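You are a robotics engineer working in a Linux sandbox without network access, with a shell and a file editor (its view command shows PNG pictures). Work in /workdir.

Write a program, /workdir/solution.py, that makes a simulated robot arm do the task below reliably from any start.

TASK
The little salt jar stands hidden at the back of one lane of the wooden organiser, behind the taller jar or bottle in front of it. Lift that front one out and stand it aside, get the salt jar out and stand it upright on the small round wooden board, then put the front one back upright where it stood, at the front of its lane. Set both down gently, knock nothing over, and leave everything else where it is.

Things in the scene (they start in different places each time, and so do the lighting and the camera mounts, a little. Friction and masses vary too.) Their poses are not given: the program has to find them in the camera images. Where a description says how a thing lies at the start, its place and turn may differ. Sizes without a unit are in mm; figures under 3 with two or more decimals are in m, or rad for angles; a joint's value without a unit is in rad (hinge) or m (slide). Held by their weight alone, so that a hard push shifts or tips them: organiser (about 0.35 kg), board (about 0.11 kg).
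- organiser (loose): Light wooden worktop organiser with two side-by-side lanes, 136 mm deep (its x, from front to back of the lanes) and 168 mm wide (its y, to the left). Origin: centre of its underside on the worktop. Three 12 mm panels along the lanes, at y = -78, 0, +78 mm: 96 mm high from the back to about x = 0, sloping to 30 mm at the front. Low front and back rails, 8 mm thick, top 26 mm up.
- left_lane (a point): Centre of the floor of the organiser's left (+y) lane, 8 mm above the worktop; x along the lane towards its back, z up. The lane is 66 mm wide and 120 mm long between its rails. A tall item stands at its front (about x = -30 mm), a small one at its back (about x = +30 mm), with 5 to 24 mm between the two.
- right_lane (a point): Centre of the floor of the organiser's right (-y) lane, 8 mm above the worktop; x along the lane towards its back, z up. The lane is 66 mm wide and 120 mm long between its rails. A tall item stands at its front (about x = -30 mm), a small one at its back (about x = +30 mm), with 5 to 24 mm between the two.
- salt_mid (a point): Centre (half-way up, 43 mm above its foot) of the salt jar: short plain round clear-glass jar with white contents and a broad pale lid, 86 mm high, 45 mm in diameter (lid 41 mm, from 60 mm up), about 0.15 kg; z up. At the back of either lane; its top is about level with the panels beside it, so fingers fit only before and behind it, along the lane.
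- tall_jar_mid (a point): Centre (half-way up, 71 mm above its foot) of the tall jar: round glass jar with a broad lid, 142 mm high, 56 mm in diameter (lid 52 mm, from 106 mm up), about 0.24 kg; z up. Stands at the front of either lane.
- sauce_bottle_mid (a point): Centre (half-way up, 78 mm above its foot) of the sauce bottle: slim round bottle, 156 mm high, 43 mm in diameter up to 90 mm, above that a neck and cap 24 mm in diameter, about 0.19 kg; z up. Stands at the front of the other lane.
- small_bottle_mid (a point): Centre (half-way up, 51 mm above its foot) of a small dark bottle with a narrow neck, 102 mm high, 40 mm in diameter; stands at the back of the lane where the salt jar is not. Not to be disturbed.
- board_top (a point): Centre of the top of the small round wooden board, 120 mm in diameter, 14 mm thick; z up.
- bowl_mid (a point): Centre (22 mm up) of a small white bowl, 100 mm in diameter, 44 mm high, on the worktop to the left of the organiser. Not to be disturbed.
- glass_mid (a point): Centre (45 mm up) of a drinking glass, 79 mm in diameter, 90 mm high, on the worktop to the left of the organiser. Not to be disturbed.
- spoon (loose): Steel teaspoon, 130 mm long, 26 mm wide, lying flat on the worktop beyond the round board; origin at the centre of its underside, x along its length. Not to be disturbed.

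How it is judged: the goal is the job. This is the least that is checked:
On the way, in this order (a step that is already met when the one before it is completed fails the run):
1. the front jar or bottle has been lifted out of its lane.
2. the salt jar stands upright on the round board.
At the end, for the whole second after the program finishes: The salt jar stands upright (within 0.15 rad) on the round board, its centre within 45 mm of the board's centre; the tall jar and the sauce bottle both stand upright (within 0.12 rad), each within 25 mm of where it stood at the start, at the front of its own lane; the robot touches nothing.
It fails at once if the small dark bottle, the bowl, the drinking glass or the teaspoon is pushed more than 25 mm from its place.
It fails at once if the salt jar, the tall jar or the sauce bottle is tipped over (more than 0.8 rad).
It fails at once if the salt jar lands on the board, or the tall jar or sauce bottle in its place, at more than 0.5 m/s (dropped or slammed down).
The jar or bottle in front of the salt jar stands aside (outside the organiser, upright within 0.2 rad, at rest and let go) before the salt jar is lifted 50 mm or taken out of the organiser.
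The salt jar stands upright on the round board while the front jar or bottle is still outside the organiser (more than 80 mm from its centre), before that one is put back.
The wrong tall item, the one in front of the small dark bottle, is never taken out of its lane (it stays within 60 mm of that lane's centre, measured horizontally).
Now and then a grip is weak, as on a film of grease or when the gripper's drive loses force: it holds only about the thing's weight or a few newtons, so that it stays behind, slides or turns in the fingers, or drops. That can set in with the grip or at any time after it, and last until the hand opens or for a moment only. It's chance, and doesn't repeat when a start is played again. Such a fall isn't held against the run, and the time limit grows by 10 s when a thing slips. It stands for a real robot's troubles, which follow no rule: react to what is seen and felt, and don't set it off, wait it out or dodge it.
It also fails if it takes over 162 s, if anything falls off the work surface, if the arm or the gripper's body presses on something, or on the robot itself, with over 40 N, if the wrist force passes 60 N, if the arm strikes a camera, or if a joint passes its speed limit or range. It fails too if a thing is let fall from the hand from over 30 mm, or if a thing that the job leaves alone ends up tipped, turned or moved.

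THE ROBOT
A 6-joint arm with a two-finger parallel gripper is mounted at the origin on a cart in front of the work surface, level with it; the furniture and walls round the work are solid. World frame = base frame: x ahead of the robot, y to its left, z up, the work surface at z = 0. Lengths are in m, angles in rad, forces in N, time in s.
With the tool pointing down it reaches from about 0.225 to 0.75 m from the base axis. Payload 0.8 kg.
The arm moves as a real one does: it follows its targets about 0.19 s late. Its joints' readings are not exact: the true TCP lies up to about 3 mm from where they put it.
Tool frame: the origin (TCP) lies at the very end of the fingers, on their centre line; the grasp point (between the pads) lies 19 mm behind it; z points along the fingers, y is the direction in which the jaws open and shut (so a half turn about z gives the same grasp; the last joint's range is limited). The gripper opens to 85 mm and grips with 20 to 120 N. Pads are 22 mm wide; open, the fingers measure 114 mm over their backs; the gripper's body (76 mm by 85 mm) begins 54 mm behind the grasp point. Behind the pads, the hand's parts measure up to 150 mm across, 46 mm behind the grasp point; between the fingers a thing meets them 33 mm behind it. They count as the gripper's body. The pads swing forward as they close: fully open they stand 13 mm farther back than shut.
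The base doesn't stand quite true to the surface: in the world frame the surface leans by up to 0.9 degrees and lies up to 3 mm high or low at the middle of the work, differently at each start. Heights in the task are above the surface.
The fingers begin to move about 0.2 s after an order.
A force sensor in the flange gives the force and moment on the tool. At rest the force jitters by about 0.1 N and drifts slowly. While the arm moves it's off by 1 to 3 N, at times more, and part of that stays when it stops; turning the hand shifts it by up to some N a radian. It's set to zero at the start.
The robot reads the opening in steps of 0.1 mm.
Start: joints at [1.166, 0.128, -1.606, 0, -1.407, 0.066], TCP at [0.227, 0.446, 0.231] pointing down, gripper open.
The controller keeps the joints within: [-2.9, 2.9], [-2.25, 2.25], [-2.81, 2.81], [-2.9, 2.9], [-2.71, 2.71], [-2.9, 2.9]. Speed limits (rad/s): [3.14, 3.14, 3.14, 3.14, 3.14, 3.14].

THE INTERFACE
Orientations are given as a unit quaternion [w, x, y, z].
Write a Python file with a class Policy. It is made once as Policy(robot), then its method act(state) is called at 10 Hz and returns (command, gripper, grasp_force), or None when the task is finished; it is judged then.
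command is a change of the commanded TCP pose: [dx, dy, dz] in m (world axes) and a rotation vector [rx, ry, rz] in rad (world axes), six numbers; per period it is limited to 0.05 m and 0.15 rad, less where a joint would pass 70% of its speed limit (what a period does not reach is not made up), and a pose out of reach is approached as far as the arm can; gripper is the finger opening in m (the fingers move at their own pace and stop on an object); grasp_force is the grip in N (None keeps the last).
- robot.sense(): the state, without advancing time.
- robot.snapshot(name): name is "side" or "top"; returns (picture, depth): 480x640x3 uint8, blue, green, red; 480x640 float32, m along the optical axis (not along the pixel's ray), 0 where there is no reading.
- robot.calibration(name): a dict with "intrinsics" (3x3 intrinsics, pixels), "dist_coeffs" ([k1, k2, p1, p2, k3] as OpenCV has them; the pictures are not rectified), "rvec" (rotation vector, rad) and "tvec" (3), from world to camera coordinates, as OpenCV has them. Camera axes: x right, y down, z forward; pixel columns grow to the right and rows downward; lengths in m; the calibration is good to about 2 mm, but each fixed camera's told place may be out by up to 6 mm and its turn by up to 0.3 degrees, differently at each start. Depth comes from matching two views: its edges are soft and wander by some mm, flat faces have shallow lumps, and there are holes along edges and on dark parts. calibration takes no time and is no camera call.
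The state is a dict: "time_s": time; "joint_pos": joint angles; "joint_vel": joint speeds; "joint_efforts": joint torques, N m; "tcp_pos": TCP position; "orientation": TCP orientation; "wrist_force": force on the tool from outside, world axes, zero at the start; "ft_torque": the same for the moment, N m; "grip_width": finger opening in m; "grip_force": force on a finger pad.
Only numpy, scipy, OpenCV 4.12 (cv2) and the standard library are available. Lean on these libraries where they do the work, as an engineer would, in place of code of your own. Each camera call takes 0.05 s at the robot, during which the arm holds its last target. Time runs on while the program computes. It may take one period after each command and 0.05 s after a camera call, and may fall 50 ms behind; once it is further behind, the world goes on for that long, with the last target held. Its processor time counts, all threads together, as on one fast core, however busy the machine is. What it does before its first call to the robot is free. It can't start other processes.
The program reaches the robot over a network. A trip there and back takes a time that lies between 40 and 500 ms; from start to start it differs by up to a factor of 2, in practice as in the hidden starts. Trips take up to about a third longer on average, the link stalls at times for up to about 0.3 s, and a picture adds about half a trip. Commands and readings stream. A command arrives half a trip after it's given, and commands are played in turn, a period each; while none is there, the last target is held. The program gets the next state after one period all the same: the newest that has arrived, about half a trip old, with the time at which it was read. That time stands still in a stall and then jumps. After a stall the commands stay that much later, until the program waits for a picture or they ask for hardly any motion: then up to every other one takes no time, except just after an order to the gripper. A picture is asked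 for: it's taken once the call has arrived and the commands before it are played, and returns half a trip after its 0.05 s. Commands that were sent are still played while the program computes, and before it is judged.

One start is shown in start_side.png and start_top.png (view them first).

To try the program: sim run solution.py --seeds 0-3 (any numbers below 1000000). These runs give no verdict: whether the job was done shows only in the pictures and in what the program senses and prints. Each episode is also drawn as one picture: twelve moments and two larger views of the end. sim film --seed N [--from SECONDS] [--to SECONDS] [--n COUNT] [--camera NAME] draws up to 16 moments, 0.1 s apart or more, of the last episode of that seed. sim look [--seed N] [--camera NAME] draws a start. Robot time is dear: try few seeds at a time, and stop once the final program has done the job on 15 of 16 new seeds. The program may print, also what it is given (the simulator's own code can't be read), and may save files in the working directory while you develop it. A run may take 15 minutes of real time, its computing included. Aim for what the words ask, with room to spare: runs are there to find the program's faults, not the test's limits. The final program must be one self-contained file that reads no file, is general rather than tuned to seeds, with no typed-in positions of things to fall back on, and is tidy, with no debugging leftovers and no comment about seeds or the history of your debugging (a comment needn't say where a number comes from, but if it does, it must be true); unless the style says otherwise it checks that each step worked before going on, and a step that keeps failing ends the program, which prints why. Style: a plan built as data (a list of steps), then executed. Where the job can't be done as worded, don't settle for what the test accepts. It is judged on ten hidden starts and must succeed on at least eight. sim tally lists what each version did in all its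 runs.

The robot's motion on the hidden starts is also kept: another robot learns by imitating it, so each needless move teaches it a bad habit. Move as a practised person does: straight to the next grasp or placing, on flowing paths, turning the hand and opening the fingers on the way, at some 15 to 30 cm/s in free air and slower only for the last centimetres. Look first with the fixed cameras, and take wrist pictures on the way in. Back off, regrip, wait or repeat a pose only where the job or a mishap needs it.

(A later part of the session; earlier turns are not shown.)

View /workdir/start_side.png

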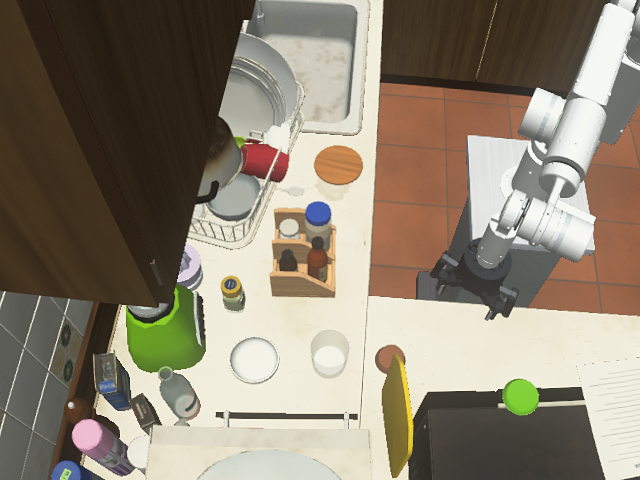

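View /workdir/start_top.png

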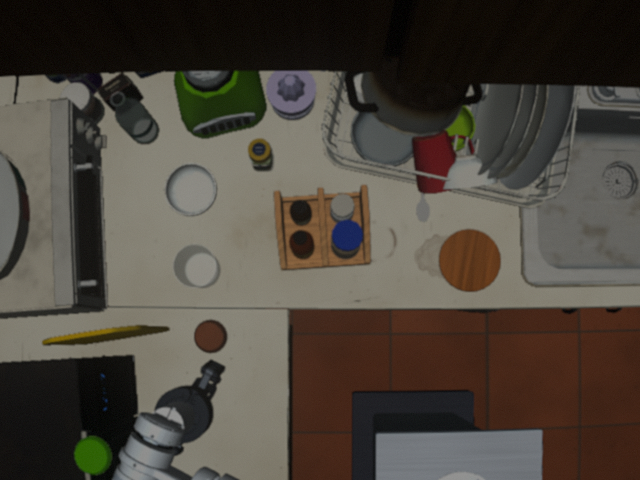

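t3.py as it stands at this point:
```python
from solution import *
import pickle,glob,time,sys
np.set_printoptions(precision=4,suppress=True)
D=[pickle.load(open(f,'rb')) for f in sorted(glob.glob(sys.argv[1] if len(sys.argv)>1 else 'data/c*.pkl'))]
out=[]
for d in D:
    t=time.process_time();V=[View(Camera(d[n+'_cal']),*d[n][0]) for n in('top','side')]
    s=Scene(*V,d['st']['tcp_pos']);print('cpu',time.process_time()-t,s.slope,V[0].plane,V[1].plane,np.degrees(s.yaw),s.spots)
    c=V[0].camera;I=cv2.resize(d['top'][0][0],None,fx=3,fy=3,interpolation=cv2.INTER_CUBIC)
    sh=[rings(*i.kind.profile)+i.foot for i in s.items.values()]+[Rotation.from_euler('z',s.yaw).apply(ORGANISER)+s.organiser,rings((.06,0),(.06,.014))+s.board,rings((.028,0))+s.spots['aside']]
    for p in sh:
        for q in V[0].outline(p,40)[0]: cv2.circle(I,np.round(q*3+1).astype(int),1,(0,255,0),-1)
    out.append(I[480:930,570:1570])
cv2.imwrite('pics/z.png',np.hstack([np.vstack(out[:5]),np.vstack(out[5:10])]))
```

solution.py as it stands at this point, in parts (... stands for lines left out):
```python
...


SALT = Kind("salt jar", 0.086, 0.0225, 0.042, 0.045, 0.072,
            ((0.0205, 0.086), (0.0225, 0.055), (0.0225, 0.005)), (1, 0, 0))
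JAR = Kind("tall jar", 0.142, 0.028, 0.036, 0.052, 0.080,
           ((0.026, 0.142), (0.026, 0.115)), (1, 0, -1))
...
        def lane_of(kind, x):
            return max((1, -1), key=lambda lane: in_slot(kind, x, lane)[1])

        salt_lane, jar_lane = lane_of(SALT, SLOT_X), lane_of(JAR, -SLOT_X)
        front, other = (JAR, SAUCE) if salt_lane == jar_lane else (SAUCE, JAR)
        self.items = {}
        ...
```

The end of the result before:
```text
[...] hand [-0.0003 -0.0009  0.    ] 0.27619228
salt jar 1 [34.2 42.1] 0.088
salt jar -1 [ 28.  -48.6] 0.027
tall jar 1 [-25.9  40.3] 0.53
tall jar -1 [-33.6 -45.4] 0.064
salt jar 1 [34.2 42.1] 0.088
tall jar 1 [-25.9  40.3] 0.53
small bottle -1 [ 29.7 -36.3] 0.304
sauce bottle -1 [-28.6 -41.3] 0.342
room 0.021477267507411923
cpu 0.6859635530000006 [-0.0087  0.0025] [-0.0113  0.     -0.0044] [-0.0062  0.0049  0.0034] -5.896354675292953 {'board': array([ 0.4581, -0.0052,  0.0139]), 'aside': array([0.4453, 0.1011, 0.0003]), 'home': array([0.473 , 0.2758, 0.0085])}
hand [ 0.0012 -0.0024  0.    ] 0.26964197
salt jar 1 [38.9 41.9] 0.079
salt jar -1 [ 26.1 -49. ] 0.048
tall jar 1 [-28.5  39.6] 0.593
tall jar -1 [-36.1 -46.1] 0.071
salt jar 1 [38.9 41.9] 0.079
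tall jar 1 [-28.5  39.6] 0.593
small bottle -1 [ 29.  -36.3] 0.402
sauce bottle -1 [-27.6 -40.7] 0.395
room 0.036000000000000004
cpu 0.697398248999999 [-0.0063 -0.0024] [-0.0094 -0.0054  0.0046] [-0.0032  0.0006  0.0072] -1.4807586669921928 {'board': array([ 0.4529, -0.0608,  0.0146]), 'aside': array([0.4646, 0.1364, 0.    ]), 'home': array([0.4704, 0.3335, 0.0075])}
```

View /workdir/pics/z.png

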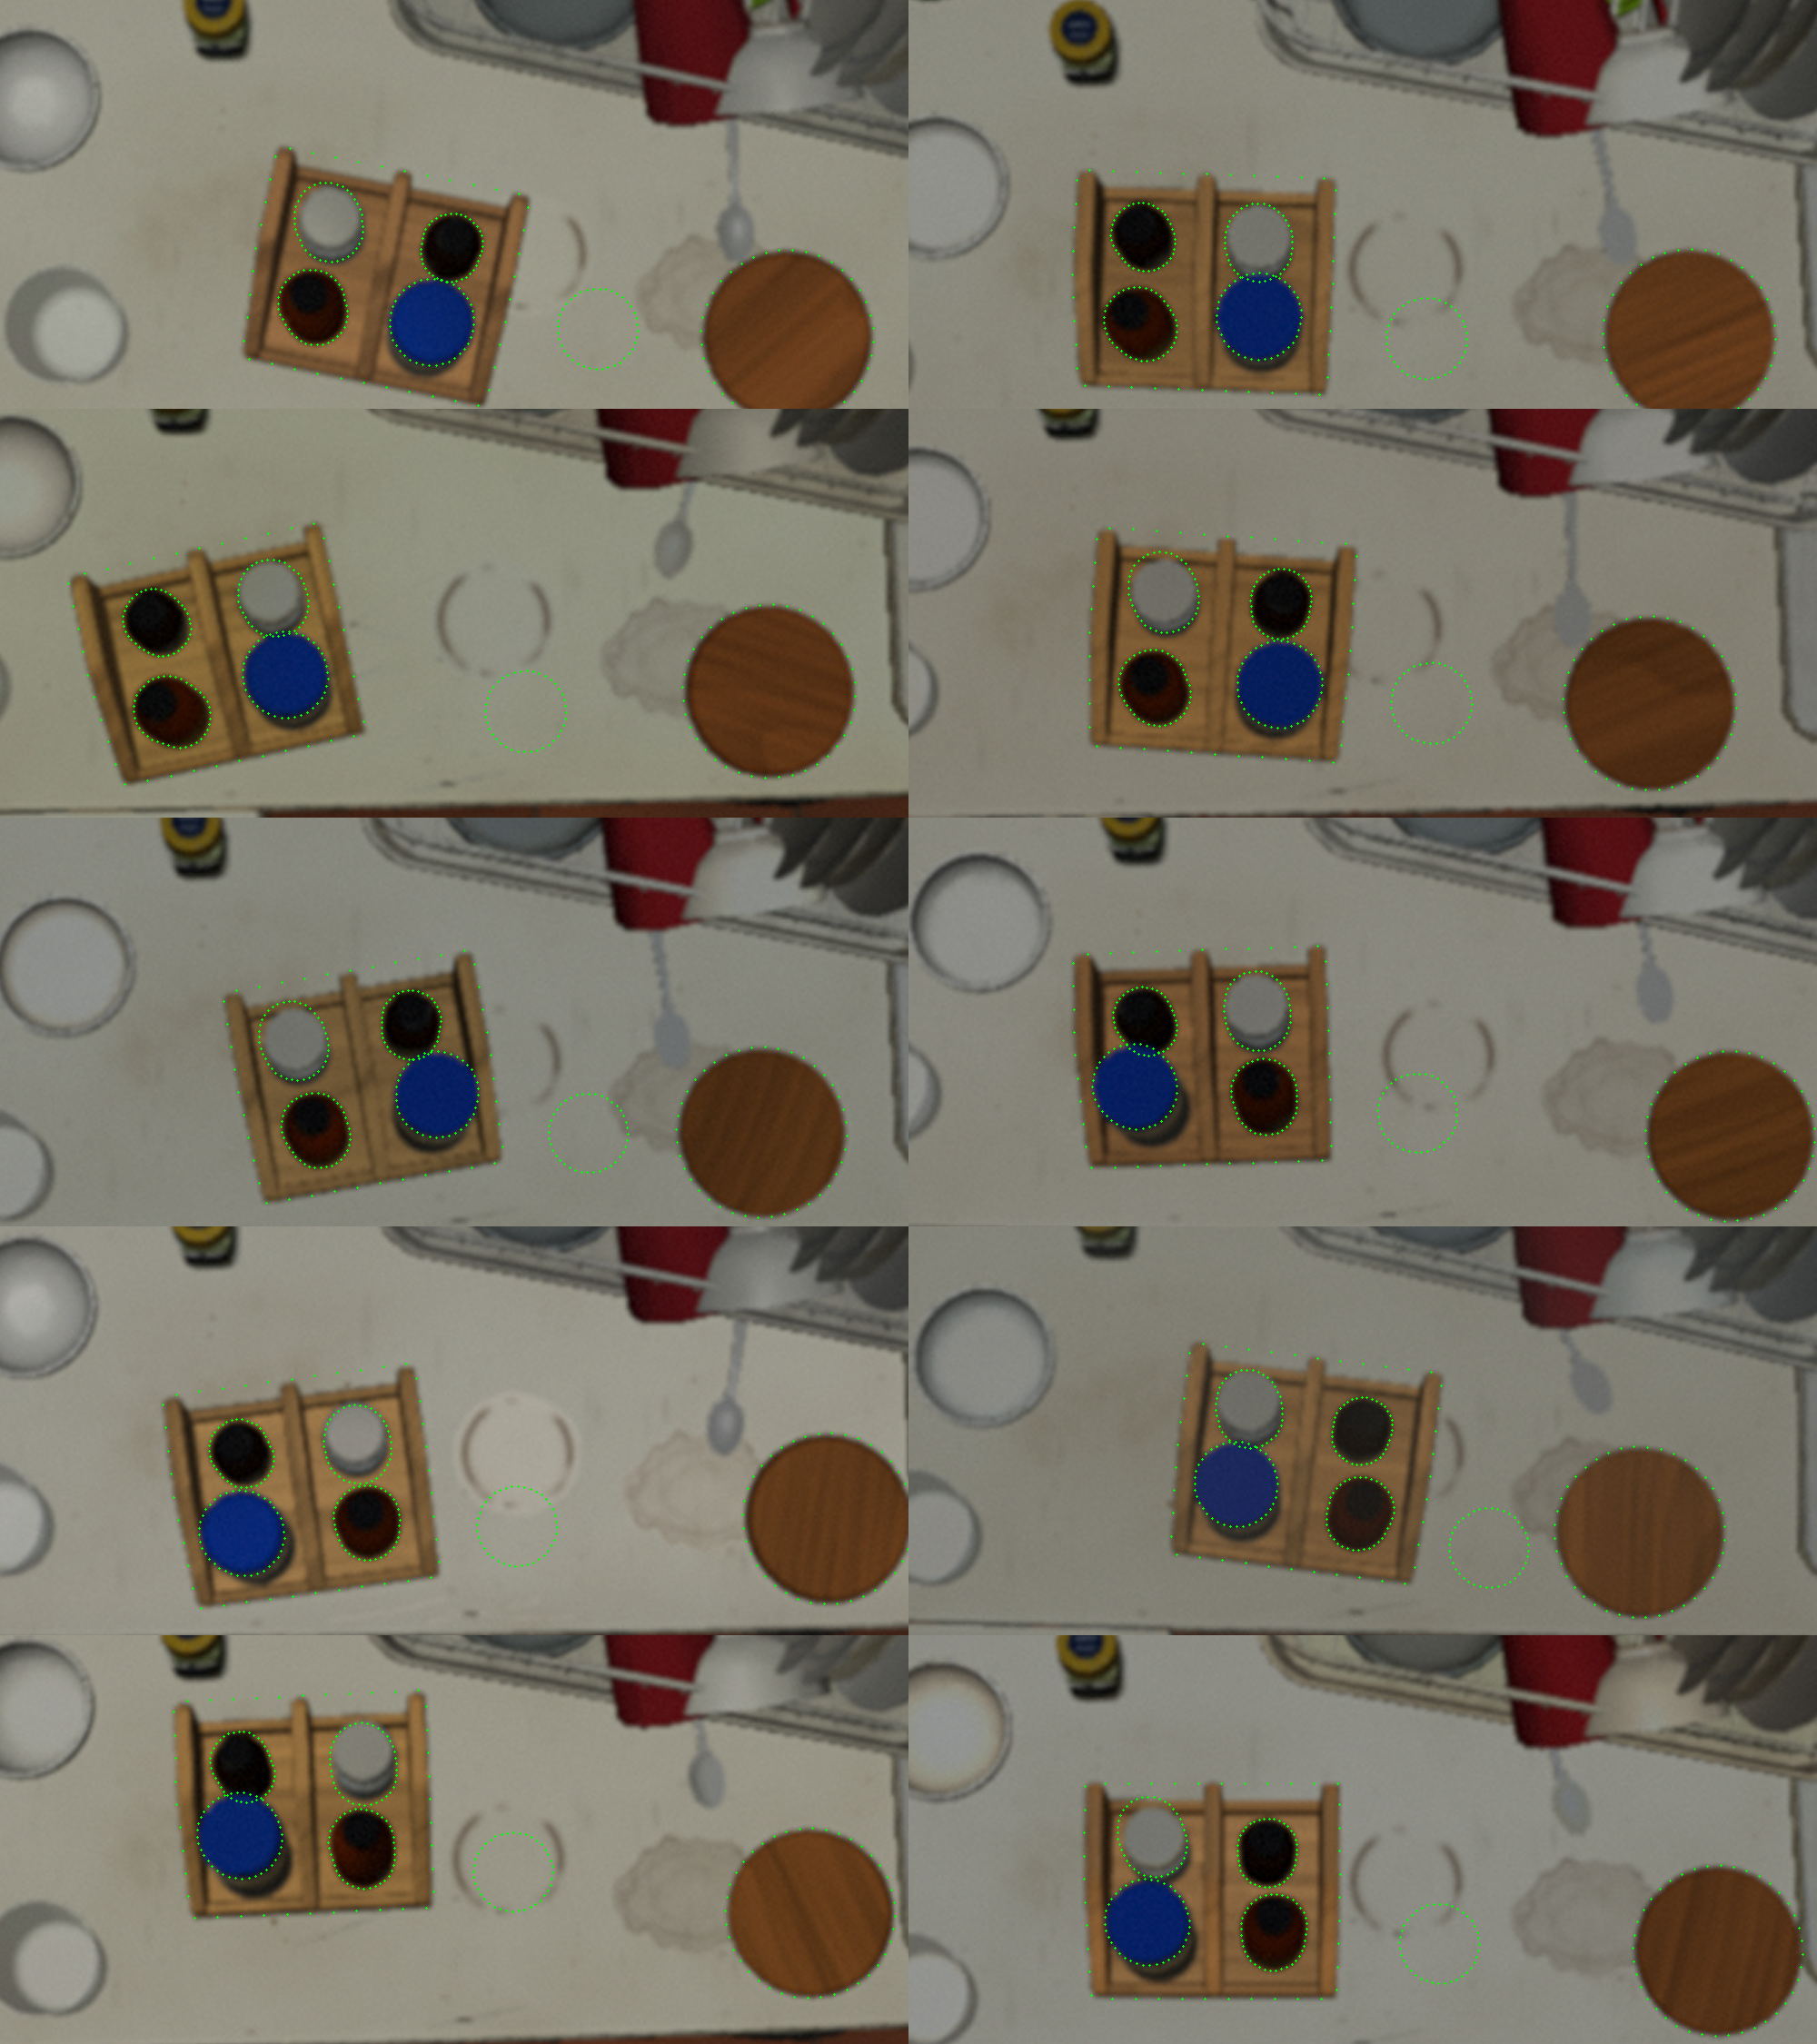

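```bash
cd /workdir; python3 - <<'E'
s=open('solution.py').read()
s=s.replace("((0.0205, 0.086), (0.0225, 0.055), (0.0225, 0.005)), (1, 0, 0))","((0.0205, 0.080), (0.0225, 0.050), (0.0225, 0.005)), (1, 0, -0.8))")
s=s.replace("salt_lane, jar_lane = lane_of(SALT, SLOT_X), lane_of","salt_lane, jar_lane = -lane_of(SMALL, SLOT_X), lane_of")
open('solution.py','w').write(s)
E
python3 t3.py | grep -E "salt|small"
cat > devtail.py <<'E'

import pickle, os
_P = Policy
class _R:
    def __init__(s, r, log): s.r=r; s.log=log
    def calibration(s,n):
        s.log[n+'_cal']=s.r.calibration(n); return s.log[n+'_cal']
    def sense(s): return s.r.sense()
    def snapshot(s,n):
        o=s.r.snapshot(n); s.log.setdefault(n,[]).append(o); return o
class Policy(_P):
    def __init__(s, robot):
        s.log={'rows':[]}; s.step=None
        super().__init__(_R(robot,s.log))
    def act(s, st):
        s.log.setdefault('st',st)
        try: o=super().act(st)
        except Exception:
            import traceback; traceback.print_exc(); o=None
        s.log['rows'].append((st,np.array(s.target),s.opening,str(s.step)))
        if o is None:
            s.robot.snapshot('top'); s.robot.snapshot('side')
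            n='logs/r%03d_%d.pkl'%(len(os.listdir('/workdir/logs')),os.getpid()); print('LOG',n)
            pickle.dump(s.log,open('/workdir/'+n,'wb'))
        return o
E
mkdir -p logs; cat solution.py devtail.py > dev.py; sim run dev.py --seeds 0-1 | grep -vE "(jar|bottle) -?1"
```

```text
small bottle 1 [44.7 34.3] 0.027
small bottle -1 [ 30.9 -40.4] 0.295
salt jar 1 [29.8 41.4] 0.269
small bottle -1 [ 30.9 -40.4] 0.295
small bottle 1 [32.7 37.2] 0.336
small bottle -1 [ 25.6 -40.9] 0.023
salt jar -1 [ 32.6 -41.4] 0.214
small bottle 1 [32.7 37.2] 0.336
small bottle 1 [26.5 43.8] 0.035
small bottle -1 [ 32.7 -37. ] 0.271
salt jar 1 [31.5 42.7] 0.257
small bottle -1 [ 32.7 -37. ] 0.271
small bottle 1 [30.4 39.6] 0.334
small bottle -1 [ 25.3 -38.1] 0.04
salt jar -1 [ 29.4 -38.9] 0.271
small bottle 1 [30.4 39.6] 0.334
small bottle 1 [31.  43.5] 0.255
small bottle -1 [ 27.  -40.8] 0.048
salt jar -1 [ 30.6 -40.5] 0.279
small bottle 1 [31.  43.5] 0.255
small bottle 1 [31.6 42.7] 0.312
small bottle -1 [ 42.3 -43. ] 0.021
salt jar -1 [ 30.7 -35.3] 0.201
small bottle 1 [31.6 42.7] 0.312
small bottle 1 [25.7 40.2] 0.036
small bottle -1 [ 32.9 -37.6] 0.304
salt jar 1 [31.4 39.7] 0.317
small bottle -1 [ 32.9 -37.6] 0.304
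small bottle 1 [28.9 40.6] 0.253
small bottle -1 [ 27.6 -39.8] 0.03
salt jar -1 [ 31.3 -37. ] 0.297
small bottle 1 [28.9 40.6] 0.253
small bottle 1 [43.5 34.1] 0.019
small bottle -1 [ 29.7 -36.3] 0.304
salt jar 1 [35.2 41.6] 0.195
small bottle -1 [ 29.7 -36.3] 0.304
small bottle 1 [32.8 34.9] 0.023
small bottle -1 [ 29.  -36.3] 0.402
salt jar 1 [33.6 38.8] 0.19
small bottle -1 [ 29.  -36.3] 0.402
seed 0: ran (31.67 s, 0.17 s of it while the program computed)
  peaks (forces smoothed over 0.04 s; joint_speed as a share of its limit): {'wrist_N': 24.97, 'joint_speed': 0.25}
  printed:
    hand [0.0057 0.0024 0.    ] 0.30021775
    room 0.03577128425310542
    front 4.3667 0.022949999999999998
    aside 8.1083 [0.34605191 0.28761788 0.8890946 ]
    salt 12.1667 0.0438
    board 17.7083 [ 0.16543727  0.2931761  -8.74381838]
    front 21.8 0.022949999999999998
    home 25.7167 [0.4294291  0.50291289 0.52520962]
    LOG logs/r001_1233.pkl
seed 1: ran (32.07 s, 0.15 s of it while the program computed)
  peaks (forces smoothed over 0.04 s; joint_speed as a share of its limit): {'wrist_N': 37.73, 'joint_speed': 0.38}
  printed:
    hand [-0.0018  0.0063  0.    ] 0.30279297
    room 0.029271284253105417
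    front 4.9667 0.05175
    aside 8.3417 [0.33120943 0.32919921 1.51708602]
    salt 12.5333 0.0438
    board 16.8167 [ 0.4487444   0.27810013 -0.89190705]
    front 21.6417 0.05175
    home 25.2583 [0.24123334 0.56398453 0.36443176]
    LOG logs/r000_1232.pkl
seed 0 drawn, picture: /workdir/pics/film_12_0.png
seed 1 drawn, picture: /workdir/pics/film_12_1.png
2 run
```

View /workdir/pics/film_12_0.png

```bash
cd /workdir; cat > show.py <<'E'
import pickle,sys,numpy as np
np.set_printoptions(precision=1,suppress=True,linewidth=200,floatmode='fixed',sign=' ')
L=pickle.load(open(sys.argv[1],'rb'));a,b=float(sys.argv[2]),float(sys.argv[3])
for st,t,o,step in L['rows']:
    if a<=st['time_s']<=b: print('%.2f'%st['time_s'],t*1e3,st['tcp_pos']*1e3,'F',st['wrist_force'],'M',st['ft_torque']*100,'w %.1f/%.0f g %.1f'%(st['grip_width']*1e3,o*1e3,st['grip_force']),step[2:-2].replace("'",""))
E
python3 show.py logs/r001_1233.pkl 0 19
```

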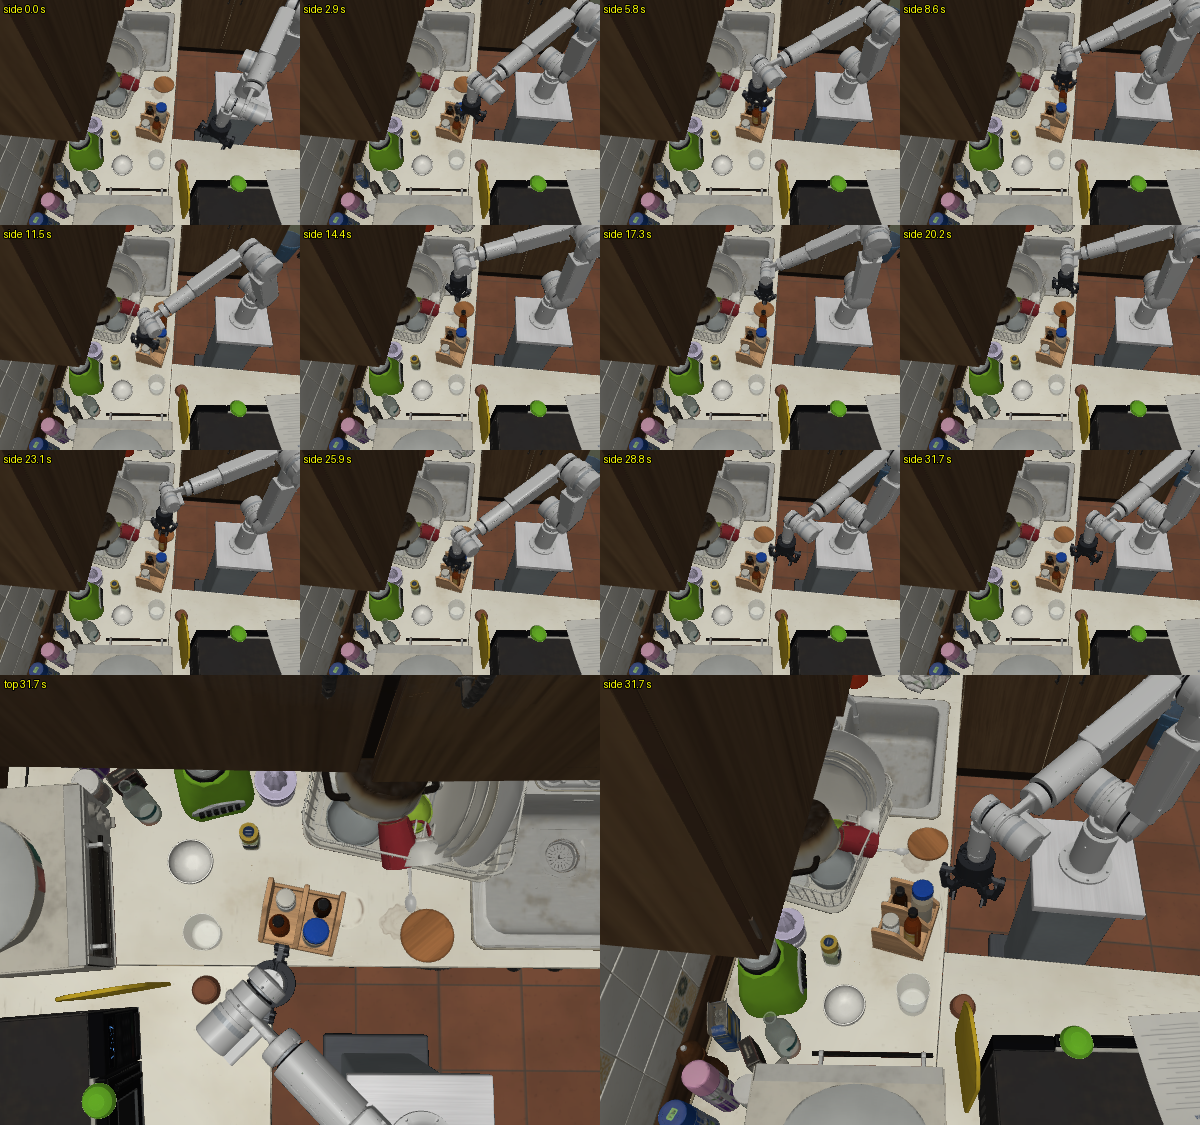

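```text
0.00 [ 228.8  444.1  230.5] [ 226.6  445.3  230.9] F [ 0.0  0.0  0.0] M [-0.0 -0.0  0.0] w 85.3/85 g 0.0 pick, front
1.32 [ 233.0  441.6  229.8] [ 226.7  445.3  230.9] F [ 0.1 -0.1 -0.1] M [-0.6 -0.2  0.1] w 85.3/85 g 0.0 pick, front
1.42 [ 239.2  437.9  228.7] [ 226.6  445.3  230.9] F [ 0.1  0.0  0.1] M [ 0.5  0.0  0.5] w 85.3/85 g 0.0 pick, front
1.48 [ 248.5  432.5  227.1] [ 226.6  445.3  230.9] F [-0.0 -0.2 -0.2] M [-0.3 -0.6 -0.0] w 85.3/85 g 0.0 pick, front
1.56 [ 262.3  424.4  224.7] [ 226.6  445.3  230.9] F [-0.0 -0.2 -0.2] M [-0.1 -0.3  0.4] w 85.3/85 g 0.0 pick, front
1.65 [ 281.9  412.9  221.4] [ 226.6  445.3  230.9] F [ 0.1  0.2  0.1] M [-0.0 -1.0  0.6] w 85.3/85 g 0.0 pick, front
1.82 [ 305.6  399.0  217.3] [ 228.1  444.6  230.9] F [-0.0  0.1 -0.6] M [ 0.0  0.1 -0.1] w 85.0/85 g 0.0 pick, front
1.91 [ 329.4  385.0  213.2] [ 231.0  443.3  230.8] F [-0.2  0.1 -0.4] M [ 1.4  2.0 -0.4] w 85.0/85 g 0.0 pick, front
2.02 [ 353.2  371.0  209.1] [ 237.0  439.8  229.7] F [-0.6  1.1 -1.0] M [ 3.1  2.5 -0.2] w 85.0/56 g 0.0 pick, front
2.09 [ 377.0  357.1  205.0] [ 242.1  436.8  228.8] F [-1.3  0.7 -0.8] M [ 2.8  5.9  0.9] w 85.0/56 g 0.0 pick, front
2.19 [ 400.8  343.1  201.0] [ 252.5  430.8  227.3] F [-1.9  0.5 -0.1] M [ 2.9  5.8  1.1] w 85.0/56 g 0.0 pick, front
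2.27 [ 424.6  329.1  196.9] [ 263.3  424.7  226.0] F [-2.4  1.0  0.6] M [ 2.8  9.4  0.9] w 85.0/56 g 0.0 pick, front
2.40 [ 445.6  316.8  192.5] [ 288.7  410.2  221.9] F [-1.7  0.8 -0.8] M [ 3.4  5.5  0.2] w 85.0/56 g 0.0 pick, front
2.47 [ 458.8  309.1  182.4] [ 303.1  401.4  218.9] F [-1.8  0.9 -0.2] M [ 2.2  6.7  0.4] w 85.0/56 g 0.0 pick, front
2.57 [ 464.5  305.7  167.2] [ 325.8  387.8  214.5] F [-1.7  0.2  0.3] M [ 2.4  5.9  0.4] w 85.0/56 g 0.0 pick, front
2.73 [ 465.2  305.3  155.0] [ 363.1  366.0  208.2] F [-2.0  0.9 -1.7] M [-0.3  9.6  1.1] w 69.3/56 g 0.0 pick, front
2.77 [ 465.2  305.3  146.4] [ 372.9  360.3  206.5] F [-1.6  2.2 -1.5] M [ 1.9  9.8  0.8] w 63.4/56 g 0.0 pick, front
2.86 [ 465.2  305.3  140.2] [ 394.6  347.5  202.8] F [-2.9  0.1  0.1] M [ 2.2  9.8  0.6] w 56.1/56 g 0.0 pick, front
2.96 [ 465.2  305.3  135.9] [ 417.6  334.0  198.7] F [-2.9  0.3  0.5] M [-0.7  7.4  1.6] w 55.9/56 g 0.0 pick, front
3.10 [ 465.2  305.3  132.9] [ 444.2  318.2  189.3] F [-1.6  0.9  0.6] M [-1.2  5.6  0.6] w 55.9/56 g 0.0 pick, front
3.23 [ 465.2  305.3  130.8] [ 457.4  310.0  176.6] F [-2.5 -1.0  0.5] M [-1.8  7.9  0.7] w 55.9/56 g 0.0 pick, front
3.33 [ 465.2  305.3  129.9] [ 462.4  307.8  168.0] F [-2.1 -0.4 -0.2] M [ 0.5  7.8  1.4] w 55.9/56 g 0.0 pick, front
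3.38 [ 465.2  305.3  129.9] [ 463.6  307.2  163.2] F [-3.1 -0.4 -0.3] M [ 0.2  8.3  0.9] w 55.9/0 g 0.0 pick, front
3.47 [ 465.2  305.3  129.9] [ 464.3  306.5  154.4] F [-3.6  1.0  0.1] M [  3.9  12.5   0.4] w 55.9/0 g 0.0 pick, front
3.60 [ 465.2  305.3  129.9] [ 464.7  306.1  144.5] F [-3.4  0.2 -1.2] M [-0.1 10.2  1.6] w 55.9/0 g 0.0 pick, front
3.72 [ 465.2  305.3  129.9] [ 465.0  306.0  138.6] F [-3.0  0.3 -0.7] M [ 0.4  7.7  1.3] w 55.9/0 g 0.0 pick, front
3.79 [ 465.2  305.3  129.9] [ 465.2  305.9  135.9] F [-2.8 -0.1 -0.1] M [ 0.5  9.4  1.5] w 55.9/0 g 0.0 pick, front
3.89 [ 465.2  305.3  129.9] [ 465.3  305.8  133.2] F [-2.8  0.2 -0.4] M [ 0.6  9.6  0.9] w 55.9/0 g 0.0 pick, front
4.02 [ 465.2  305.3  129.9] [ 465.3  305.7  131.4] F [-3.5  1.0 -0.0] M [  2.3  10.7   0.7] w 55.9/0 g 0.0 pick, front
4.06 [ 465.2  305.3  129.9] [ 465.4  305.6  131.1] F [-3.2  0.9  0.2] M [  3.4  11.3   1.0] w 55.9/0 g 0.0 pick, front
4.22 [ 465.2  305.3  129.9] [ 465.4  305.6  130.6] F [-2.7  0.9  0.2] M [ 3.2  9.9  0.5] w 34.0/0 g 0.0 pick, front
4.28 [ 465.2  305.3  129.9] [ 465.4  305.6  130.5] F [-6.0  0.8  0.6] M [  5.3  44.7   0.8] w 24.0/0 g 0.4 pick, front
4.37 [ 465.2  305.3  132.4] [ 465.4  305.6  130.6] F [-3.0  0.7  2.0] M [  4.0  21.1   1.9] w 22.9/0 g 25.3 place, front, aside
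4.49 [ 465.2  305.3  137.2] [ 465.4  305.6  130.6] F [-3.2  0.8  1.7] M [  3.6  19.9   1.0] w 22.9/0 g 25.3 place, front, aside
4.60 [ 465.2  305.3  144.3] [ 465.4  305.7  130.6] F [-2.9  0.8  2.0] M [  3.9  20.2   2.0] w 22.9/0 g 25.3 place, front, aside
4.70 [ 465.2  305.3  154.9] [ 465.4  305.7  130.6] F [-3.3  0.9  2.2] M [  3.5  24.5   1.4] w 22.9/0 g 25.3 place, front, aside
4.80 [ 465.2  305.3  170.5] [ 465.5  305.6  130.6] F [-3.0  0.7  2.0] M [  2.9  24.4   1.5] w 22.9/0 g 25.3 place, front, aside
4.83 [ 465.2  305.3  192.8] [ 465.4  305.7  130.6] F [-3.3  0.5  2.2] M [  3.1  24.9   1.2] w 22.9/0 g 25.3 place, front, aside
5.02 [ 465.2  304.9  220.0] [ 465.4  305.6  130.6] F [-2.9  0.7  2.0] M [  5.5  14.4   0.8] w 22.9/0 g 25.3 place, front, aside
5.07 [ 464.8  300.4  247.2] [ 465.2  305.5  130.6] F [-2.3  0.7 -3.0] M [ 10.4   4.6   0.7] w 22.9/0 g 24.8 place, front, aside
5.16 [ 464.1  292.1  270.0] [ 464.0  304.6  132.1] F [-4.2 -0.5 -4.1] M [-2.4 14.5  1.7] w 22.9/0 g 24.8 place, front, aside
5.30 [ 462.8  278.0  286.5] [ 464.7  305.1  141.8] F [-2.0  0.5 -4.2] M [ 3.6  6.6  0.9] w 22.9/0 g 24.8 place, front, aside
5.33 [ 461.0  258.2  294.5] [ 464.9  305.2  145.0] F [-3.1  0.6 -4.1] M [ 2.5  9.7  0.5] w 22.9/0 g 24.8 place, front, aside
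5.43 [ 458.7  231.9  295.2] [ 465.1  305.4  156.8] F [-2.8 -0.3 -3.9] M [-1.7  8.8  2.3] w 22.9/0 g 24.8 place, front, aside
5.62 [ 456.3  204.6  295.2] [ 465.4  305.6  192.5] F [-3.2  0.9 -3.9] M [ 2.4  7.5  0.3] w 22.9/0 g 24.8 place, front, aside
5.72 [ 454.3  182.2  290.1] [ 465.7  304.5  215.1] F [-2.0 -0.4 -2.4] M [ 4.8  6.6 -0.0] w 22.9/0 g 24.8 place, front, aside
5.76 [ 452.9  165.9  276.2] [ 465.7  303.2  225.6] F [-2.9  0.4 -3.0] M [ 7.5  9.7  0.2] w 22.9/0 g 24.8 place, front, aside
5.92 [ 451.8  153.7  253.1] [ 464.9  291.7  264.1] F [-2.0  1.1 -1.3] M [ 8.7  8.7  1.2] w 22.9/0 g 24.8 place, front, aside
6.02 [ 450.7  141.9  228.2] [ 463.9  279.4  279.3] F [-3.5  1.6 -2.3] M [  8.8  15.6   1.4] w 22.9/0 g 24.8 place, front, aside
6.11 [ 449.7  130.1  203.4] [ 462.9  262.4  289.2] F [-2.7  1.4 -1.7] M [ 9.9  9.9 -0.1] w 22.9/0 g 24.8 place, front, aside
6.18 [ 448.8  119.7  180.5] [ 461.5  245.2  293.2] F [-3.0  0.6 -1.6] M [ 4.4  8.8  0.7] w 22.9/0 g 24.8 place, front, aside
6.30 [ 448.3  114.2  162.7] [ 458.6  216.2  294.9] F [-4.1 -0.8 -2.1] M [-2.5 12.2  0.5] w 22.9/0 g 24.8 place, front, aside
6.41 [ 448.1  111.7  149.7] [ 456.5  192.8  290.9] F [-3.1 -0.1 -2.0] M [-4.2 10.5  0.6] w 22.9/0 g 24.8 place, front, aside
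6.53 [ 448.0  110.8  140.4] [ 455.0  172.7  277.2] F [-3.4 -1.2 -2.3] M [-3.6  8.5  1.5] w 22.9/0 g 24.8 place, front, aside
6.62 [ 448.0  110.4  133.8] [ 453.8  158.7  258.0] F [-3.5  0.2 -1.9] M [-0.0 10.8  0.9] w 22.9/0 g 24.8 place, front, aside
6.69 [ 447.9  110.4  129.1] [ 453.0  150.1  243.0] F [-0.7  0.5 -2.1] M [ 1.5  8.2  1.0] w 22.9/0 g 24.8 place, front, aside
6.81 [ 447.9  110.4  125.8] [ 451.7  136.1  215.6] F [-2.5 -0.6 -3.1] M [-0.3  9.7  0.4] w 22.9/0 g 24.8 place, front, aside
6.89 [ 447.9  110.4  123.4] [ 450.8  127.4  197.4] F [-2.9 -0.4 -1.1] M [-1.4 11.8  0.8] w 22.9/0 g 24.8 place, front, aside
6.99 [ 447.9  110.4  122.0] [ 449.8  119.7  177.8] F [-2.5 -0.1 -3.1] M [-2.7  9.9  1.2] w 22.9/0 g 24.8 place, front, aside
7.11 [ 447.9  110.4  121.4] [ 449.1  114.5  160.0] F [-3.3  0.8 -2.6] M [-0.8 10.8  1.4] w 22.9/0 g 24.8 place, front, aside
7.15 [ 447.9  110.4  120.8] [ 449.0  113.4  154.9] F [-2.7  0.3 -2.0] M [-2.8 10.8  1.2] w 22.9/0 g 24.8 place, front, aside
7.25 [ 447.9  110.4  120.2] [ 448.8  111.9  144.6] F [-2.8  0.1 -4.2] M [-1.4  8.2  1.0] w 22.9/0 g 24.8 place, front, aside
7.42 [ 447.9  110.4  119.6] [ 448.4  111.1  132.7] F [-3.2  0.4 -3.3] M [ 0.6  9.5  0.7] w 22.9/0 g 24.8 place, front, aside
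7.53 [ 447.9  110.4  119.0] [ 448.3  110.9  128.5] F [-2.2  0.8 -2.7] M [ 2.6  8.2  1.0] w 22.9/0 g 24.8 place, front, aside
7.60 [ 447.9  110.4  118.4] [ 448.3  110.9  126.2] F [-2.3  0.7 -3.0] M [ 2.8  7.1 -0.3] w 22.9/0 g 24.8 place, front, aside
7.72 [ 447.9  110.4  117.8] [ 448.2  110.8  123.7] F [-2.8  0.8 -3.3] M [ 2.9  7.8  0.7] w 22.9/0 g 24.8 place, front, aside
7.82 [ 447.9  110.4  117.2] [ 448.2  110.7  122.6] F [-2.3  0.9 -2.9] M [ 2.0  8.0  1.0] w 22.9/0 g 24.8 place, front, aside
7.92 [ 447.9  110.4  116.6] [ 448.2  110.7  121.7] F [-2.3  1.3 -2.6] M [ 3.1  7.5  0.5] w 22.9/0 g 24.8 place, front, aside
8.01 [ 447.9  110.4  116.0] [ 448.2  110.7  121.0] F [-2.6  0.4 -2.5] M [ 1.8  9.5  1.1] w 22.9/0 g 24.8 place, front, aside
8.11 [ 447.9  110.4  116.0] [ 448.3  110.6  120.9] F [-3.1  0.1  2.5] M [-3.4 33.5  0.5] w 22.9/56 g 25.3 place, front, aside
8.22 [ 447.9  110.4  116.0] [ 448.5  110.7  120.8] F [-5.1 -0.2  8.4] M [-7.6 73.4  2.0] w 22.9/56 g 26.0 place, front, aside
8.32 [ 447.9  110.4  116.0] [ 448.6  110.7  120.8] F [-6.1 -0.2 11.8] M [-8.8 99.7  2.3] w 22.9/56 g 26.5 place, front, aside
8.37 [ 447.9  110.4  116.0] [ 448.7  110.8  120.8] F [-6.6 -0.7 13.4] M [-11.1 111.3   2.6] w 22.9/56 g 26.8 place, front, aside
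8.52 [ 447.9  110.4  116.0] [ 448.9  110.8  120.8] F [-8.3 -0.7 18.6] M [-12.2 150.0   4.0] w 22.9/56 g 27.6 place, front, aside
8.62 [ 447.9  110.4  116.0] [ 449.0  110.9  120.8] F [-9.1 -1.1 22.2] M [-14.0 177.2   4.3] w 22.9/56 g 28.3 place, front, aside
8.71 [ 447.9  110.4  116.0] [ 449.1  110.9  120.8] F [-9.7 -1.1 23.9] M [-14.1 190.0   4.5] w 22.9/56 g 28.6 place, front, aside
8.81 [ 447.9  110.4  116.0] [ 449.7  111.1  119.8] F [-2.0  0.6  0.8] M [ 2.3  4.1  1.3] w 27.6/56 g 0.0 place, front, aside
8.92 [ 447.9  110.4  118.5] [ 448.8  110.8  116.7] F [-3.2  0.2 -0.1] M [  1.7  11.2   0.9] w 43.6/56 g 0.0 pick, salt
9.03 [ 447.9  110.4  123.4] [ 448.4  110.7  116.3] F [-3.2 -0.2  0.1] M [-0.4 11.1  1.2] w 55.8/56 g 0.0 pick, salt
9.12 [ 447.9  110.4  130.8] [ 448.3  110.7  116.3] F [-3.3 -0.4 -0.2] M [-0.5 11.3  1.8] w 55.9/56 g 0.0 pick, salt
9.22 [ 447.9  110.4  141.7] [ 448.2  110.6  116.3] F [-3.3 -0.4  0.2] M [  0.0  11.2   2.0] w 55.9/56 g 0.0 pick, salt
9.25 [ 448.3  111.3  157.9] [ 448.2  110.6  116.3] F [-3.3 -0.1  0.2] M [-0.3 10.2  1.5] w 55.9/56 g 0.0 pick, salt
9.35 [ 451.3  118.5  172.6] [ 448.1  110.6  116.3] F [-2.8 -0.1 -0.0] M [ 0.0  9.7  1.7] w 55.9/56 g 0.0 pick, salt
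9.53 [ 457.2  133.2  179.4] [ 447.1  110.3  118.0] F [-2.6  0.0 -1.0] M [-1.0  8.5  1.0] w 55.9/56 g 0.0 pick, salt
9.62 [ 466.3  155.5  180.0] [ 447.5  110.4  122.8] F [-2.0  0.3 -0.3] M [ 0.6  8.3  0.7] w 55.9/56 g 0.0 pick, salt
9.72 [ 476.8  181.4  179.8] [ 447.8  110.5  130.1] F [-2.8 -0.1 -1.2] M [ 0.1  8.0  0.9] w 55.9/56 g 0.0 pick, salt
9.81 [ 487.3  207.3  179.0] [ 448.1  110.6  137.5] F [-2.6 -0.2 -0.4] M [ 0.4  7.8  0.4] w 55.9/72 g 0.0 pick, salt
9.88 [ 497.8  233.1  177.7] [ 448.4  110.8  145.9] F [-3.6 -0.7 -0.9] M [-2.8 12.1  1.3] w 55.9/72 g 0.0 pick, salt
9.98 [ 508.0  258.1  176.4] [ 450.1  114.1  159.3] F [-3.9  0.1 -1.0] M [-4.5 10.5  1.1] w 55.9/72 g 0.0 pick, salt
10.09 [ 515.5  276.6  169.6] [ 454.5  123.4  171.9] F [-2.5  0.2  0.7] M [-0.2 10.8  0.8] w 55.9/72 g 0.0 pick, salt
10.15 [ 520.0  287.8  155.3] [ 457.4  130.3  176.0] F [-2.7  0.5 -0.3] M [-2.7 10.4  1.1] w 55.9/72 g 0.0 pick, salt
10.25 [ 521.9  292.3  132.8] [ 464.1  146.9  179.7] F [-4.4 -0.1  0.1] M [-3.4 11.5  1.0] w 55.9/72 g 0.0 pick, salt
10.43 [ 522.5  293.8  108.7] [ 480.5  186.5  181.2] F [-2.5  0.3  0.1] M [  0.4  10.0   0.9] w 55.9/72 g 0.0 pick, salt
10.53 [ 522.5  293.8   91.2] [ 490.7  211.5  180.7] F [-3.2 -0.6  0.4] M [-0.7 11.4  2.0] w 68.8/72 g 0.0 pick, salt
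10.61 [ 522.5  293.8   78.8] [ 499.0  232.2  179.8] F [-2.2 -0.6 -0.0] M [ 2.4  7.5  1.2] w 72.0/72 g 0.0 pick, salt
10.72 [ 522.5  293.8   70.1] [ 508.5  256.0  176.0] F [-2.6 -0.0  2.3] M [ 3.6  9.2  1.2] w 72.0/72 g 0.0 pick, salt
10.82 [ 522.5  293.8   64.0] [ 514.8  272.8  167.6] F [-3.2 -0.7  0.7] M [ 4.1  8.4  1.1] w 72.0/72 g 0.0 pick, salt
10.92 [ 522.5  293.8   59.6] [ 519.2  284.1  152.5] F [-1.8  0.3 -0.2] M [ 4.9  8.4  0.9] w 72.0/72 g 0.0 pick, salt
11.01 [ 522.5  293.8   56.6] [ 521.9  290.2  134.8] F [-2.6  0.2 -0.1] M [ 3.3  7.4  0.9] w 72.0/72 g 0.0 pick, salt
11.12 [ 522.5  293.8   54.5] [ 523.1  293.4  113.2] F [-3.8 -0.6 -1.0] M [ 1.2  9.7  1.4] w 72.0/72 g 0.0 pick, salt
11.22 [ 522.5  293.8   53.6] [ 523.3  294.3   95.2] F [-2.8  0.6 -0.4] M [ 1.4  9.4  1.4] w 72.0/72 g 0.0 pick, salt
11.32 [ 522.5  293.8   53.6] [ 523.2  294.4   82.4] F [-4.0 -0.3 -0.9] M [  0.1  10.3   1.5] w 72.0/0 g 0.0 pick, salt
11.43 [ 522.5  293.8   53.6] [ 523.0  294.4   73.1] F [-2.5 -0.6 -1.6] M [-0.6  8.7  1.3] w 72.0/0 g 0.0 pick, salt
11.50 [ 522.5  293.8   53.6] [ 523.0  294.3   67.8] F [-3.1  0.3 -1.4] M [ 1.6  9.7  0.9] w 72.0/0 g 0.0 pick, salt
11.59 [ 522.5  293.8   53.6] [ 522.9  294.3   62.9] F [-2.9  0.8  0.3] M [ 1.7  9.5  0.2] w 72.0/0 g 0.0 pick, salt
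11.72 [ 522.5  293.8   53.6] [ 522.9  294.2   58.4] F [-2.4 -0.0 -0.1] M [ 1.2  7.1  1.6] w 72.0/0 g 0.0 pick, salt
11.82 [ 522.5  293.8   53.6] [ 522.8  294.2   56.1] F [-2.5  0.1 -0.5] M [ 0.7  8.3  1.0] w 72.0/0 g 0.0 pick, salt
11.93 [ 522.5  293.8   53.6] [ 522.7  294.2   54.9] F [-2.3  0.2 -0.2] M [ 1.3  6.7  0.9] w 72.0/0 g 0.0 pick, salt
12.00 [ 522.5  293.8   53.6] [ 522.8  294.2   54.6] F [-2.1  0.2 -0.5] M [ 0.8  6.2  1.0] w 63.9/0 g 0.0 pick, salt
12.08 [ 522.5  293.8   53.6] [ 522.8  294.1   54.3] F [-2.3  0.1 -0.4] M [ 0.6  7.3  0.9] w 51.6/0 g 0.0 pick, salt
12.17 [ 522.5  293.8   56.0] [ 523.0  294.3   54.5] F [-2.6 -0.6  4.0] M [-14.3  12.6   0.8] w 43.8/0 g 26.3 place, salt, board
12.32 [ 522.5  293.8   60.8] [ 523.0  294.3   54.5] F [-2.7 -0.6  4.9] M [-13.0  15.8   0.4] w 43.8/0 g 26.4 place, salt, board
12.39 [ 522.5  293.8   67.8] [ 523.0  294.3   54.5] F [-2.6 -0.5  5.2] M [-12.3  15.6   0.6] w 43.8/0 g 26.4 place, salt, board
12.50 [ 522.5  293.8   78.2] [ 523.0  294.3   54.5] F [-2.6 -0.6  5.3] M [-11.5  16.2   0.6] w 43.8/0 g 26.4 place, salt, board
12.60 [ 522.5  293.8   93.6] [ 523.0  294.3   54.5] F [-2.5 -0.6  5.2] M [-12.1  15.5   1.5] w 43.8/0 g 26.4 place, salt, board
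12.72 [ 522.5  293.8  115.4] [ 523.0  294.3   54.5] F [-2.9 -0.3  4.9] M [-11.9  16.1   0.1] w 43.8/0 g 26.4 place, salt, board
12.82 [ 522.4  293.3  142.3] [ 523.0  294.3   54.5] F [-1.8 -0.0  2.1] M [-3.2 -4.9  1.0] w 43.8/0 g 26.2 place, salt, board
12.93 [ 520.6  285.7  165.4] [ 521.8  293.6   55.2] F [-2.6 -0.4 -2.4] M [-1.6  8.4  1.0] w 43.8/0 g 25.8 place, salt, board
13.03 [ 516.8  269.0  184.2] [ 521.4  293.4   59.3] F [-2.8 -0.6 -2.3] M [  0.3  11.6   0.9] w 44.1/0 g 22.1 place, salt, board
13.12 [ 511.9  247.5  200.4] [ 522.1  293.8   67.3] F [-3.5 -0.0 -0.2] M [-0.2 14.5  0.8] w 44.4/0 g 2.3 place, salt, board
13.19 [ 506.5  224.2  213.6] [ 522.4  294.1   74.2] F [-2.8  0.6 -1.2] M [  3.1  13.1   1.1] w 40.6/0 g 9.5 place, salt, board
13.31 [ 500.6  198.4  220.3] [ 522.6  294.2   90.5] F [-2.9  0.2 -2.0] M [ 1.6  8.9  1.4] w 40.3/0 g 6.8 place, salt, board
13.41 [ 494.5  171.8  222.0] [ 522.8  294.3  110.0] F [-2.7  1.1 -1.0] M [  3.6  10.5   0.4] w 27.7/0 g 0.0 place, salt, board
13.51 [ 488.4  145.1  223.2] [ 522.4  293.4  133.1] F [-3.0  1.7 -0.6] M [ 5.4  9.4  1.1] w 11.7/0 g 0.0 place, salt, board
13.62 [ 482.3  118.5  223.9] [ 520.7  285.5  159.4] F [-3.2  0.5 -1.3] M [ 3.0  6.4  1.5] w 0.0/0 g 0.0 place, salt, board
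13.72 [ 476.2   91.8  223.8] [ 518.4  273.2  178.3] F [-3.0  1.9 -0.7] M [ 6.0  6.8  0.5] w 0.0/0 g 0.0 place, salt, board
13.82 [ 470.9   68.5  217.6] [ 514.1  252.8  197.1] F [-4.0  0.6 -0.6] M [ 4.6  9.2  1.1] w 0.0/0 g 0.0 place, salt, board
13.91 [ 466.6   50.0  202.2] [ 510.1  234.3  208.4] F [-3.3 -0.5  0.4] M [ 1.1  9.3  1.0] w 0.0/0 g 0.0 place, salt, board
14.01 [ 463.0   34.3  180.1] [ 504.8  209.9  217.5] F [-3.0  0.3  0.6] M [ 2.3  7.7  0.4] w 0.0/0 g 0.0 place, salt, board
14.10 [ 459.5   18.9  157.8] [ 499.5  186.2  221.9] F [-3.2  1.1  1.5] M [ 2.1  9.1  1.1] w 0.0/0 g 0.0 place, salt, board
14.22 [ 456.0    3.4  135.5] [ 492.3  155.3  224.8] F [-2.5  0.3 -0.3] M [  1.8  10.4   0.4] w 0.0/0 g 0.0 place, salt, board
14.32 [452.9 -10.0 115.0] [ 485.9  128.5  225.9] F [-3.2  0.5  0.6] M [ 1.1  9.2  1.0] w 0.0/0 g 0.0 place, salt, board
14.42 [451.2 -17.2  98.4] [ 480.3  102.8  225.0] F [-2.5  0.3  0.0] M [ 0.8  9.6  0.7] w 0.0/0 g 0.0 place, salt, board
14.51 [450.5 -20.4  85.9] [ 475.6   81.3  219.8] F [-2.9  0.2  1.8] M [-1.1 10.8  1.5] w 0.0/0 g 0.0 place, salt, board
14.55 [450.2 -21.6  76.8] [ 473.6   72.5  215.6] F [-2.7  0.0  0.1] M [-2.0 11.3  1.1] w 0.0/0 g 0.0 place, salt, board
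14.62 [450.1 -22.1  70.3] [ 470.5   58.1  204.9] F [-3.2 -0.3  0.0] M [-0.1 10.0  0.5] w 0.0/0 g 0.0 place, salt, board
14.74 [450.1 -22.1  65.7] [ 465.9   38.0  183.0] F [-2.8 -0.3 -0.1] M [ 0.6  7.8  1.2] w 0.0/0 g 0.0 place, salt, board
14.93 [450.1 -22.1  62.4] [ 459.5    9.4  144.7] F [-2.9 -0.6 -1.1] M [ 0.2  9.7  0.3] w 0.0/0 g 0.0 place, salt, board
14.99 [450.1 -22.1  60.1] [ 457.4    0.7  131.1] F [-3.6 -0.0  0.0] M [-1.0 11.3  1.2] w 0.0/0 g 0.0 place, salt, board
15.10 [450.1 -22.1  58.6] [454.7  -9.8 111.7] F [-3.3  1.2  0.3] M [-0.2 11.1  1.0] w 0.0/0 g 0.0 place, salt, board
15.20 [450.1 -22.1  58.0] [453.1 -15.5  97.4] F [-2.7 -0.4 -0.0] M [-1.2  9.2  1.2] w 0.0/0 g 0.0 place, salt, board
15.30 [450.1 -22.1  57.4] [452.3 -18.7  86.0] F [-2.9 -0.2 -0.7] M [-1.6  8.6  0.5] w 0.0/0 g 0.0 place, salt, board
15.40 [450.1 -22.1  56.8] [451.4 -20.3  77.0] F [-3.0  0.1 -0.3] M [  0.3  10.5   1.2] w 0.0/0 g 0.0 place, salt, board
15.53 [450.1 -22.1  56.2] [450.9 -21.2  69.3] F [-3.1 -0.2 -0.8] M [-1.0  9.3  1.5] w 0.0/0 g 0.0 place, salt, board
15.62 [450.1 -22.1  55.6] [450.6 -21.4  65.1] F [-1.5  0.6 -0.2] M [ 1.6  7.0  0.1] w 0.0/0 g 0.0 place, salt, board
15.72 [450.1 -22.1  55.0] [450.5 -21.6  62.2] F [-1.7  0.7 -0.1] M [ 2.7  6.4  0.8] w 0.0/0 g 0.0 place, salt, board
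15.82 [450.1 -22.1  54.4] [450.4 -21.7  60.3] F [-3.0  0.5 -0.6] M [ 1.1  9.5  1.0] w 0.0/0 g 0.0 place, salt, board
15.89 [450.1 -22.1  53.8] [450.4 -21.8  59.5] F [-3.0  0.7 -0.3] M [  3.2  10.0   0.9] w 0.0/0 g 0.0 place, salt, board
16.02 [450.1 -22.1  53.2] [450.4 -21.8  58.3] F [-2.8  0.5 -0.0] M [ 2.7  9.7  0.6] w 0.0/0 g 0.0 place, salt, board
16.12 [450.1 -22.1  52.6] [450.4 -21.8  57.6] F [-2.9  0.9 -0.4] M [  3.3  10.6   1.0] w 0.0/0 g 0.0 place, salt, board
16.23 [450.1 -22.1  52.0] [450.3 -21.8  56.9] F [-2.8  0.6 -0.2] M [ 2.7  9.9  0.2] w 0.0/0 g 0.0 place, salt, board
16.32 [450.1 -22.1  51.4] [450.3 -21.8  56.3] F [-3.4  0.7  0.1] M [  2.3  10.9   1.0] w 0.0/0 g 0.0 place, salt, board
16.38 [450.1 -22.1  50.8] [450.3 -21.8  55.9] F [-3.7  0.2 -0.0] M [  2.2  11.7   1.4] w 0.0/0 g 0.0 place, salt, board
16.47 [450.1 -22.1  50.2] [450.3 -21.8  55.4] F [-3.2  0.4 -0.0] M [ 1.7  9.5  0.4] w 0.0/0 g 0.0 place, salt, board
16.62 [450.1 -22.1  49.6] [450.3 -21.8  54.5] F [-2.9  0.5 -0.1] M [ 2.5  9.2  1.1] w 0.0/0 g 0.0 place, salt, board
16.73 [450.1 -22.1  49.0] [450.3 -21.9  53.8] F [-3.0  1.0 -0.6] M [ 2.7  9.1  0.8] w 0.0/0 g 0.0 place, salt, board
16.77 [450.1 -22.1  48.4] [450.3 -21.8  53.5] F [-3.2  0.5 -0.5] M [ 2.7  9.3  0.6] w 0.0/0 g 0.0 place, salt, board
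16.86 [450.1 -22.1  47.8] [450.3 -21.8  53.0] F [-2.7  0.5 -0.3] M [ 2.0  9.3  0.8] w 0.0/0 g 0.0 place, salt, board
17.02 [450.1 -22.1  47.2] [450.3 -21.8  52.0] F [-2.7  0.2 -0.2] M [-0.2  9.3  1.2] w 0.0/0 g 0.0 place, salt, board
17.11 [450.1 -22.1  46.6] [450.3 -21.8  51.5] F [-2.8  0.4  0.5] M [ 0.9  9.1  1.3] w 0.0/0 g 0.0 place, salt, board
17.17 [450.1 -22.1  46.0] [450.3 -21.8  51.1] F [-2.9  0.2  0.2] M [ 1.1  8.7  0.6] w 0.0/0 g 0.0 place, salt, board
17.27 [450.1 -22.1  45.4] [450.3 -21.8  50.5] F [-2.8  0.1 -0.3] M [ 0.4  9.2  1.0] w 0.0/0 g 0.0 place, salt, board
17.39 [450.1 -22.1  44.8] [450.3 -21.8  49.8] F [-2.5 -0.4 -0.1] M [-0.9  9.1  1.2] w 0.0/0 g 0.0 place, salt, board
17.50 [450.1 -22.1  44.2] [450.3 -21.8  49.1] F [-3.2 -0.8 -0.5] M [-3.2  9.5  2.3] w 0.0/0 g 0.0 place, salt, board
17.62 [450.1 -22.1  43.6] [450.3 -21.8  48.5] F [-3.2 -0.4 -1.1] M [-1.6 10.0  1.8] w 0.0/0 g 0.0 place, salt, board
17.71 [450.1 -22.1  43.6] [450.3 -21.8  47.9] F [-3.7 -0.3 -0.9] M [-0.4 11.0  1.3] w 0.0/72 g 0.0 place, salt, board
17.80 [450.1 -22.1  43.6] [450.3 -21.8  47.3] F [-3.4  0.6 -0.4] M [-0.1 11.3  1.5] w 0.0/72 g 0.0 place, salt, board
17.87 [450.1 -22.1  43.6] [450.3 -21.8  46.9] F [-3.3  0.3 -0.6] M [  1.2  11.2   0.9] w 0.0/72 g 0.0 place, salt, board
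18.02 [450.1 -22.1  43.6] [450.3 -21.8  46.0] F [-2.6  0.3  0.0] M [ 0.9  9.1  1.0] w 0.0/72 g 0.0 place, salt, board
18.12 [450.1 -22.1  43.6] [450.3 -21.8  45.4] F [-2.5  0.6 -0.1] M [ 2.4  8.8  1.2] w 0.0/72 g 0.0 place, salt, board
18.23 [450.1 -22.1  43.6] [450.3 -21.8  44.8] F [-3.0 -0.2 -0.3] M [ 0.1  9.8  1.3] w 0.0/72 g 0.0 place, salt, board
18.32 [450.1 -22.1  43.6] [450.2 -21.8  44.3] F [-2.7 -0.2 -0.2] M [-0.5  9.3  0.8] w 0.0/72 g 0.0 place, salt, board
18.37 [450.1 -22.1  43.6] [450.2 -21.8  44.3] F [-2.9 -0.3 -0.3] M [-1.2  8.7  1.6] w 0.0/72 g 0.0 place, salt, board
18.52 [450.1 -22.1  43.6] [450.3 -21.8  44.1] F [-2.7 -0.3 -0.0] M [-0.6  9.1  1.2] w 20.8/72 g 0.0 place, salt, board
18.61 [450.1 -22.1  43.6] [450.3 -21.8  44.1] F [-3.0 -0.4  0.0] M [-0.6  9.0  1.0] w 34.5/72 g 0.0 place, salt, board
18.71 [450.1 -22.1  43.6] [450.3 -21.8  44.1] F [-2.7 -0.0  0.1] M [ 0.2  9.0  1.7] w 49.5/72 g 0.0 place, salt, board
18.82 [450.1 -22.1  46.1] [450.3 -21.9  44.1] F [-2.8  0.0 -0.2] M [-0.1  8.6  1.5] w 65.2/72 g 0.0 pick, front
18.89 [450.1 -22.1  50.7] [450.3 -21.9  44.1] F [-2.6 -0.1 -0.0] M [-0.1  8.7  1.4] w 71.8/72 g 0.0 pick, front
```

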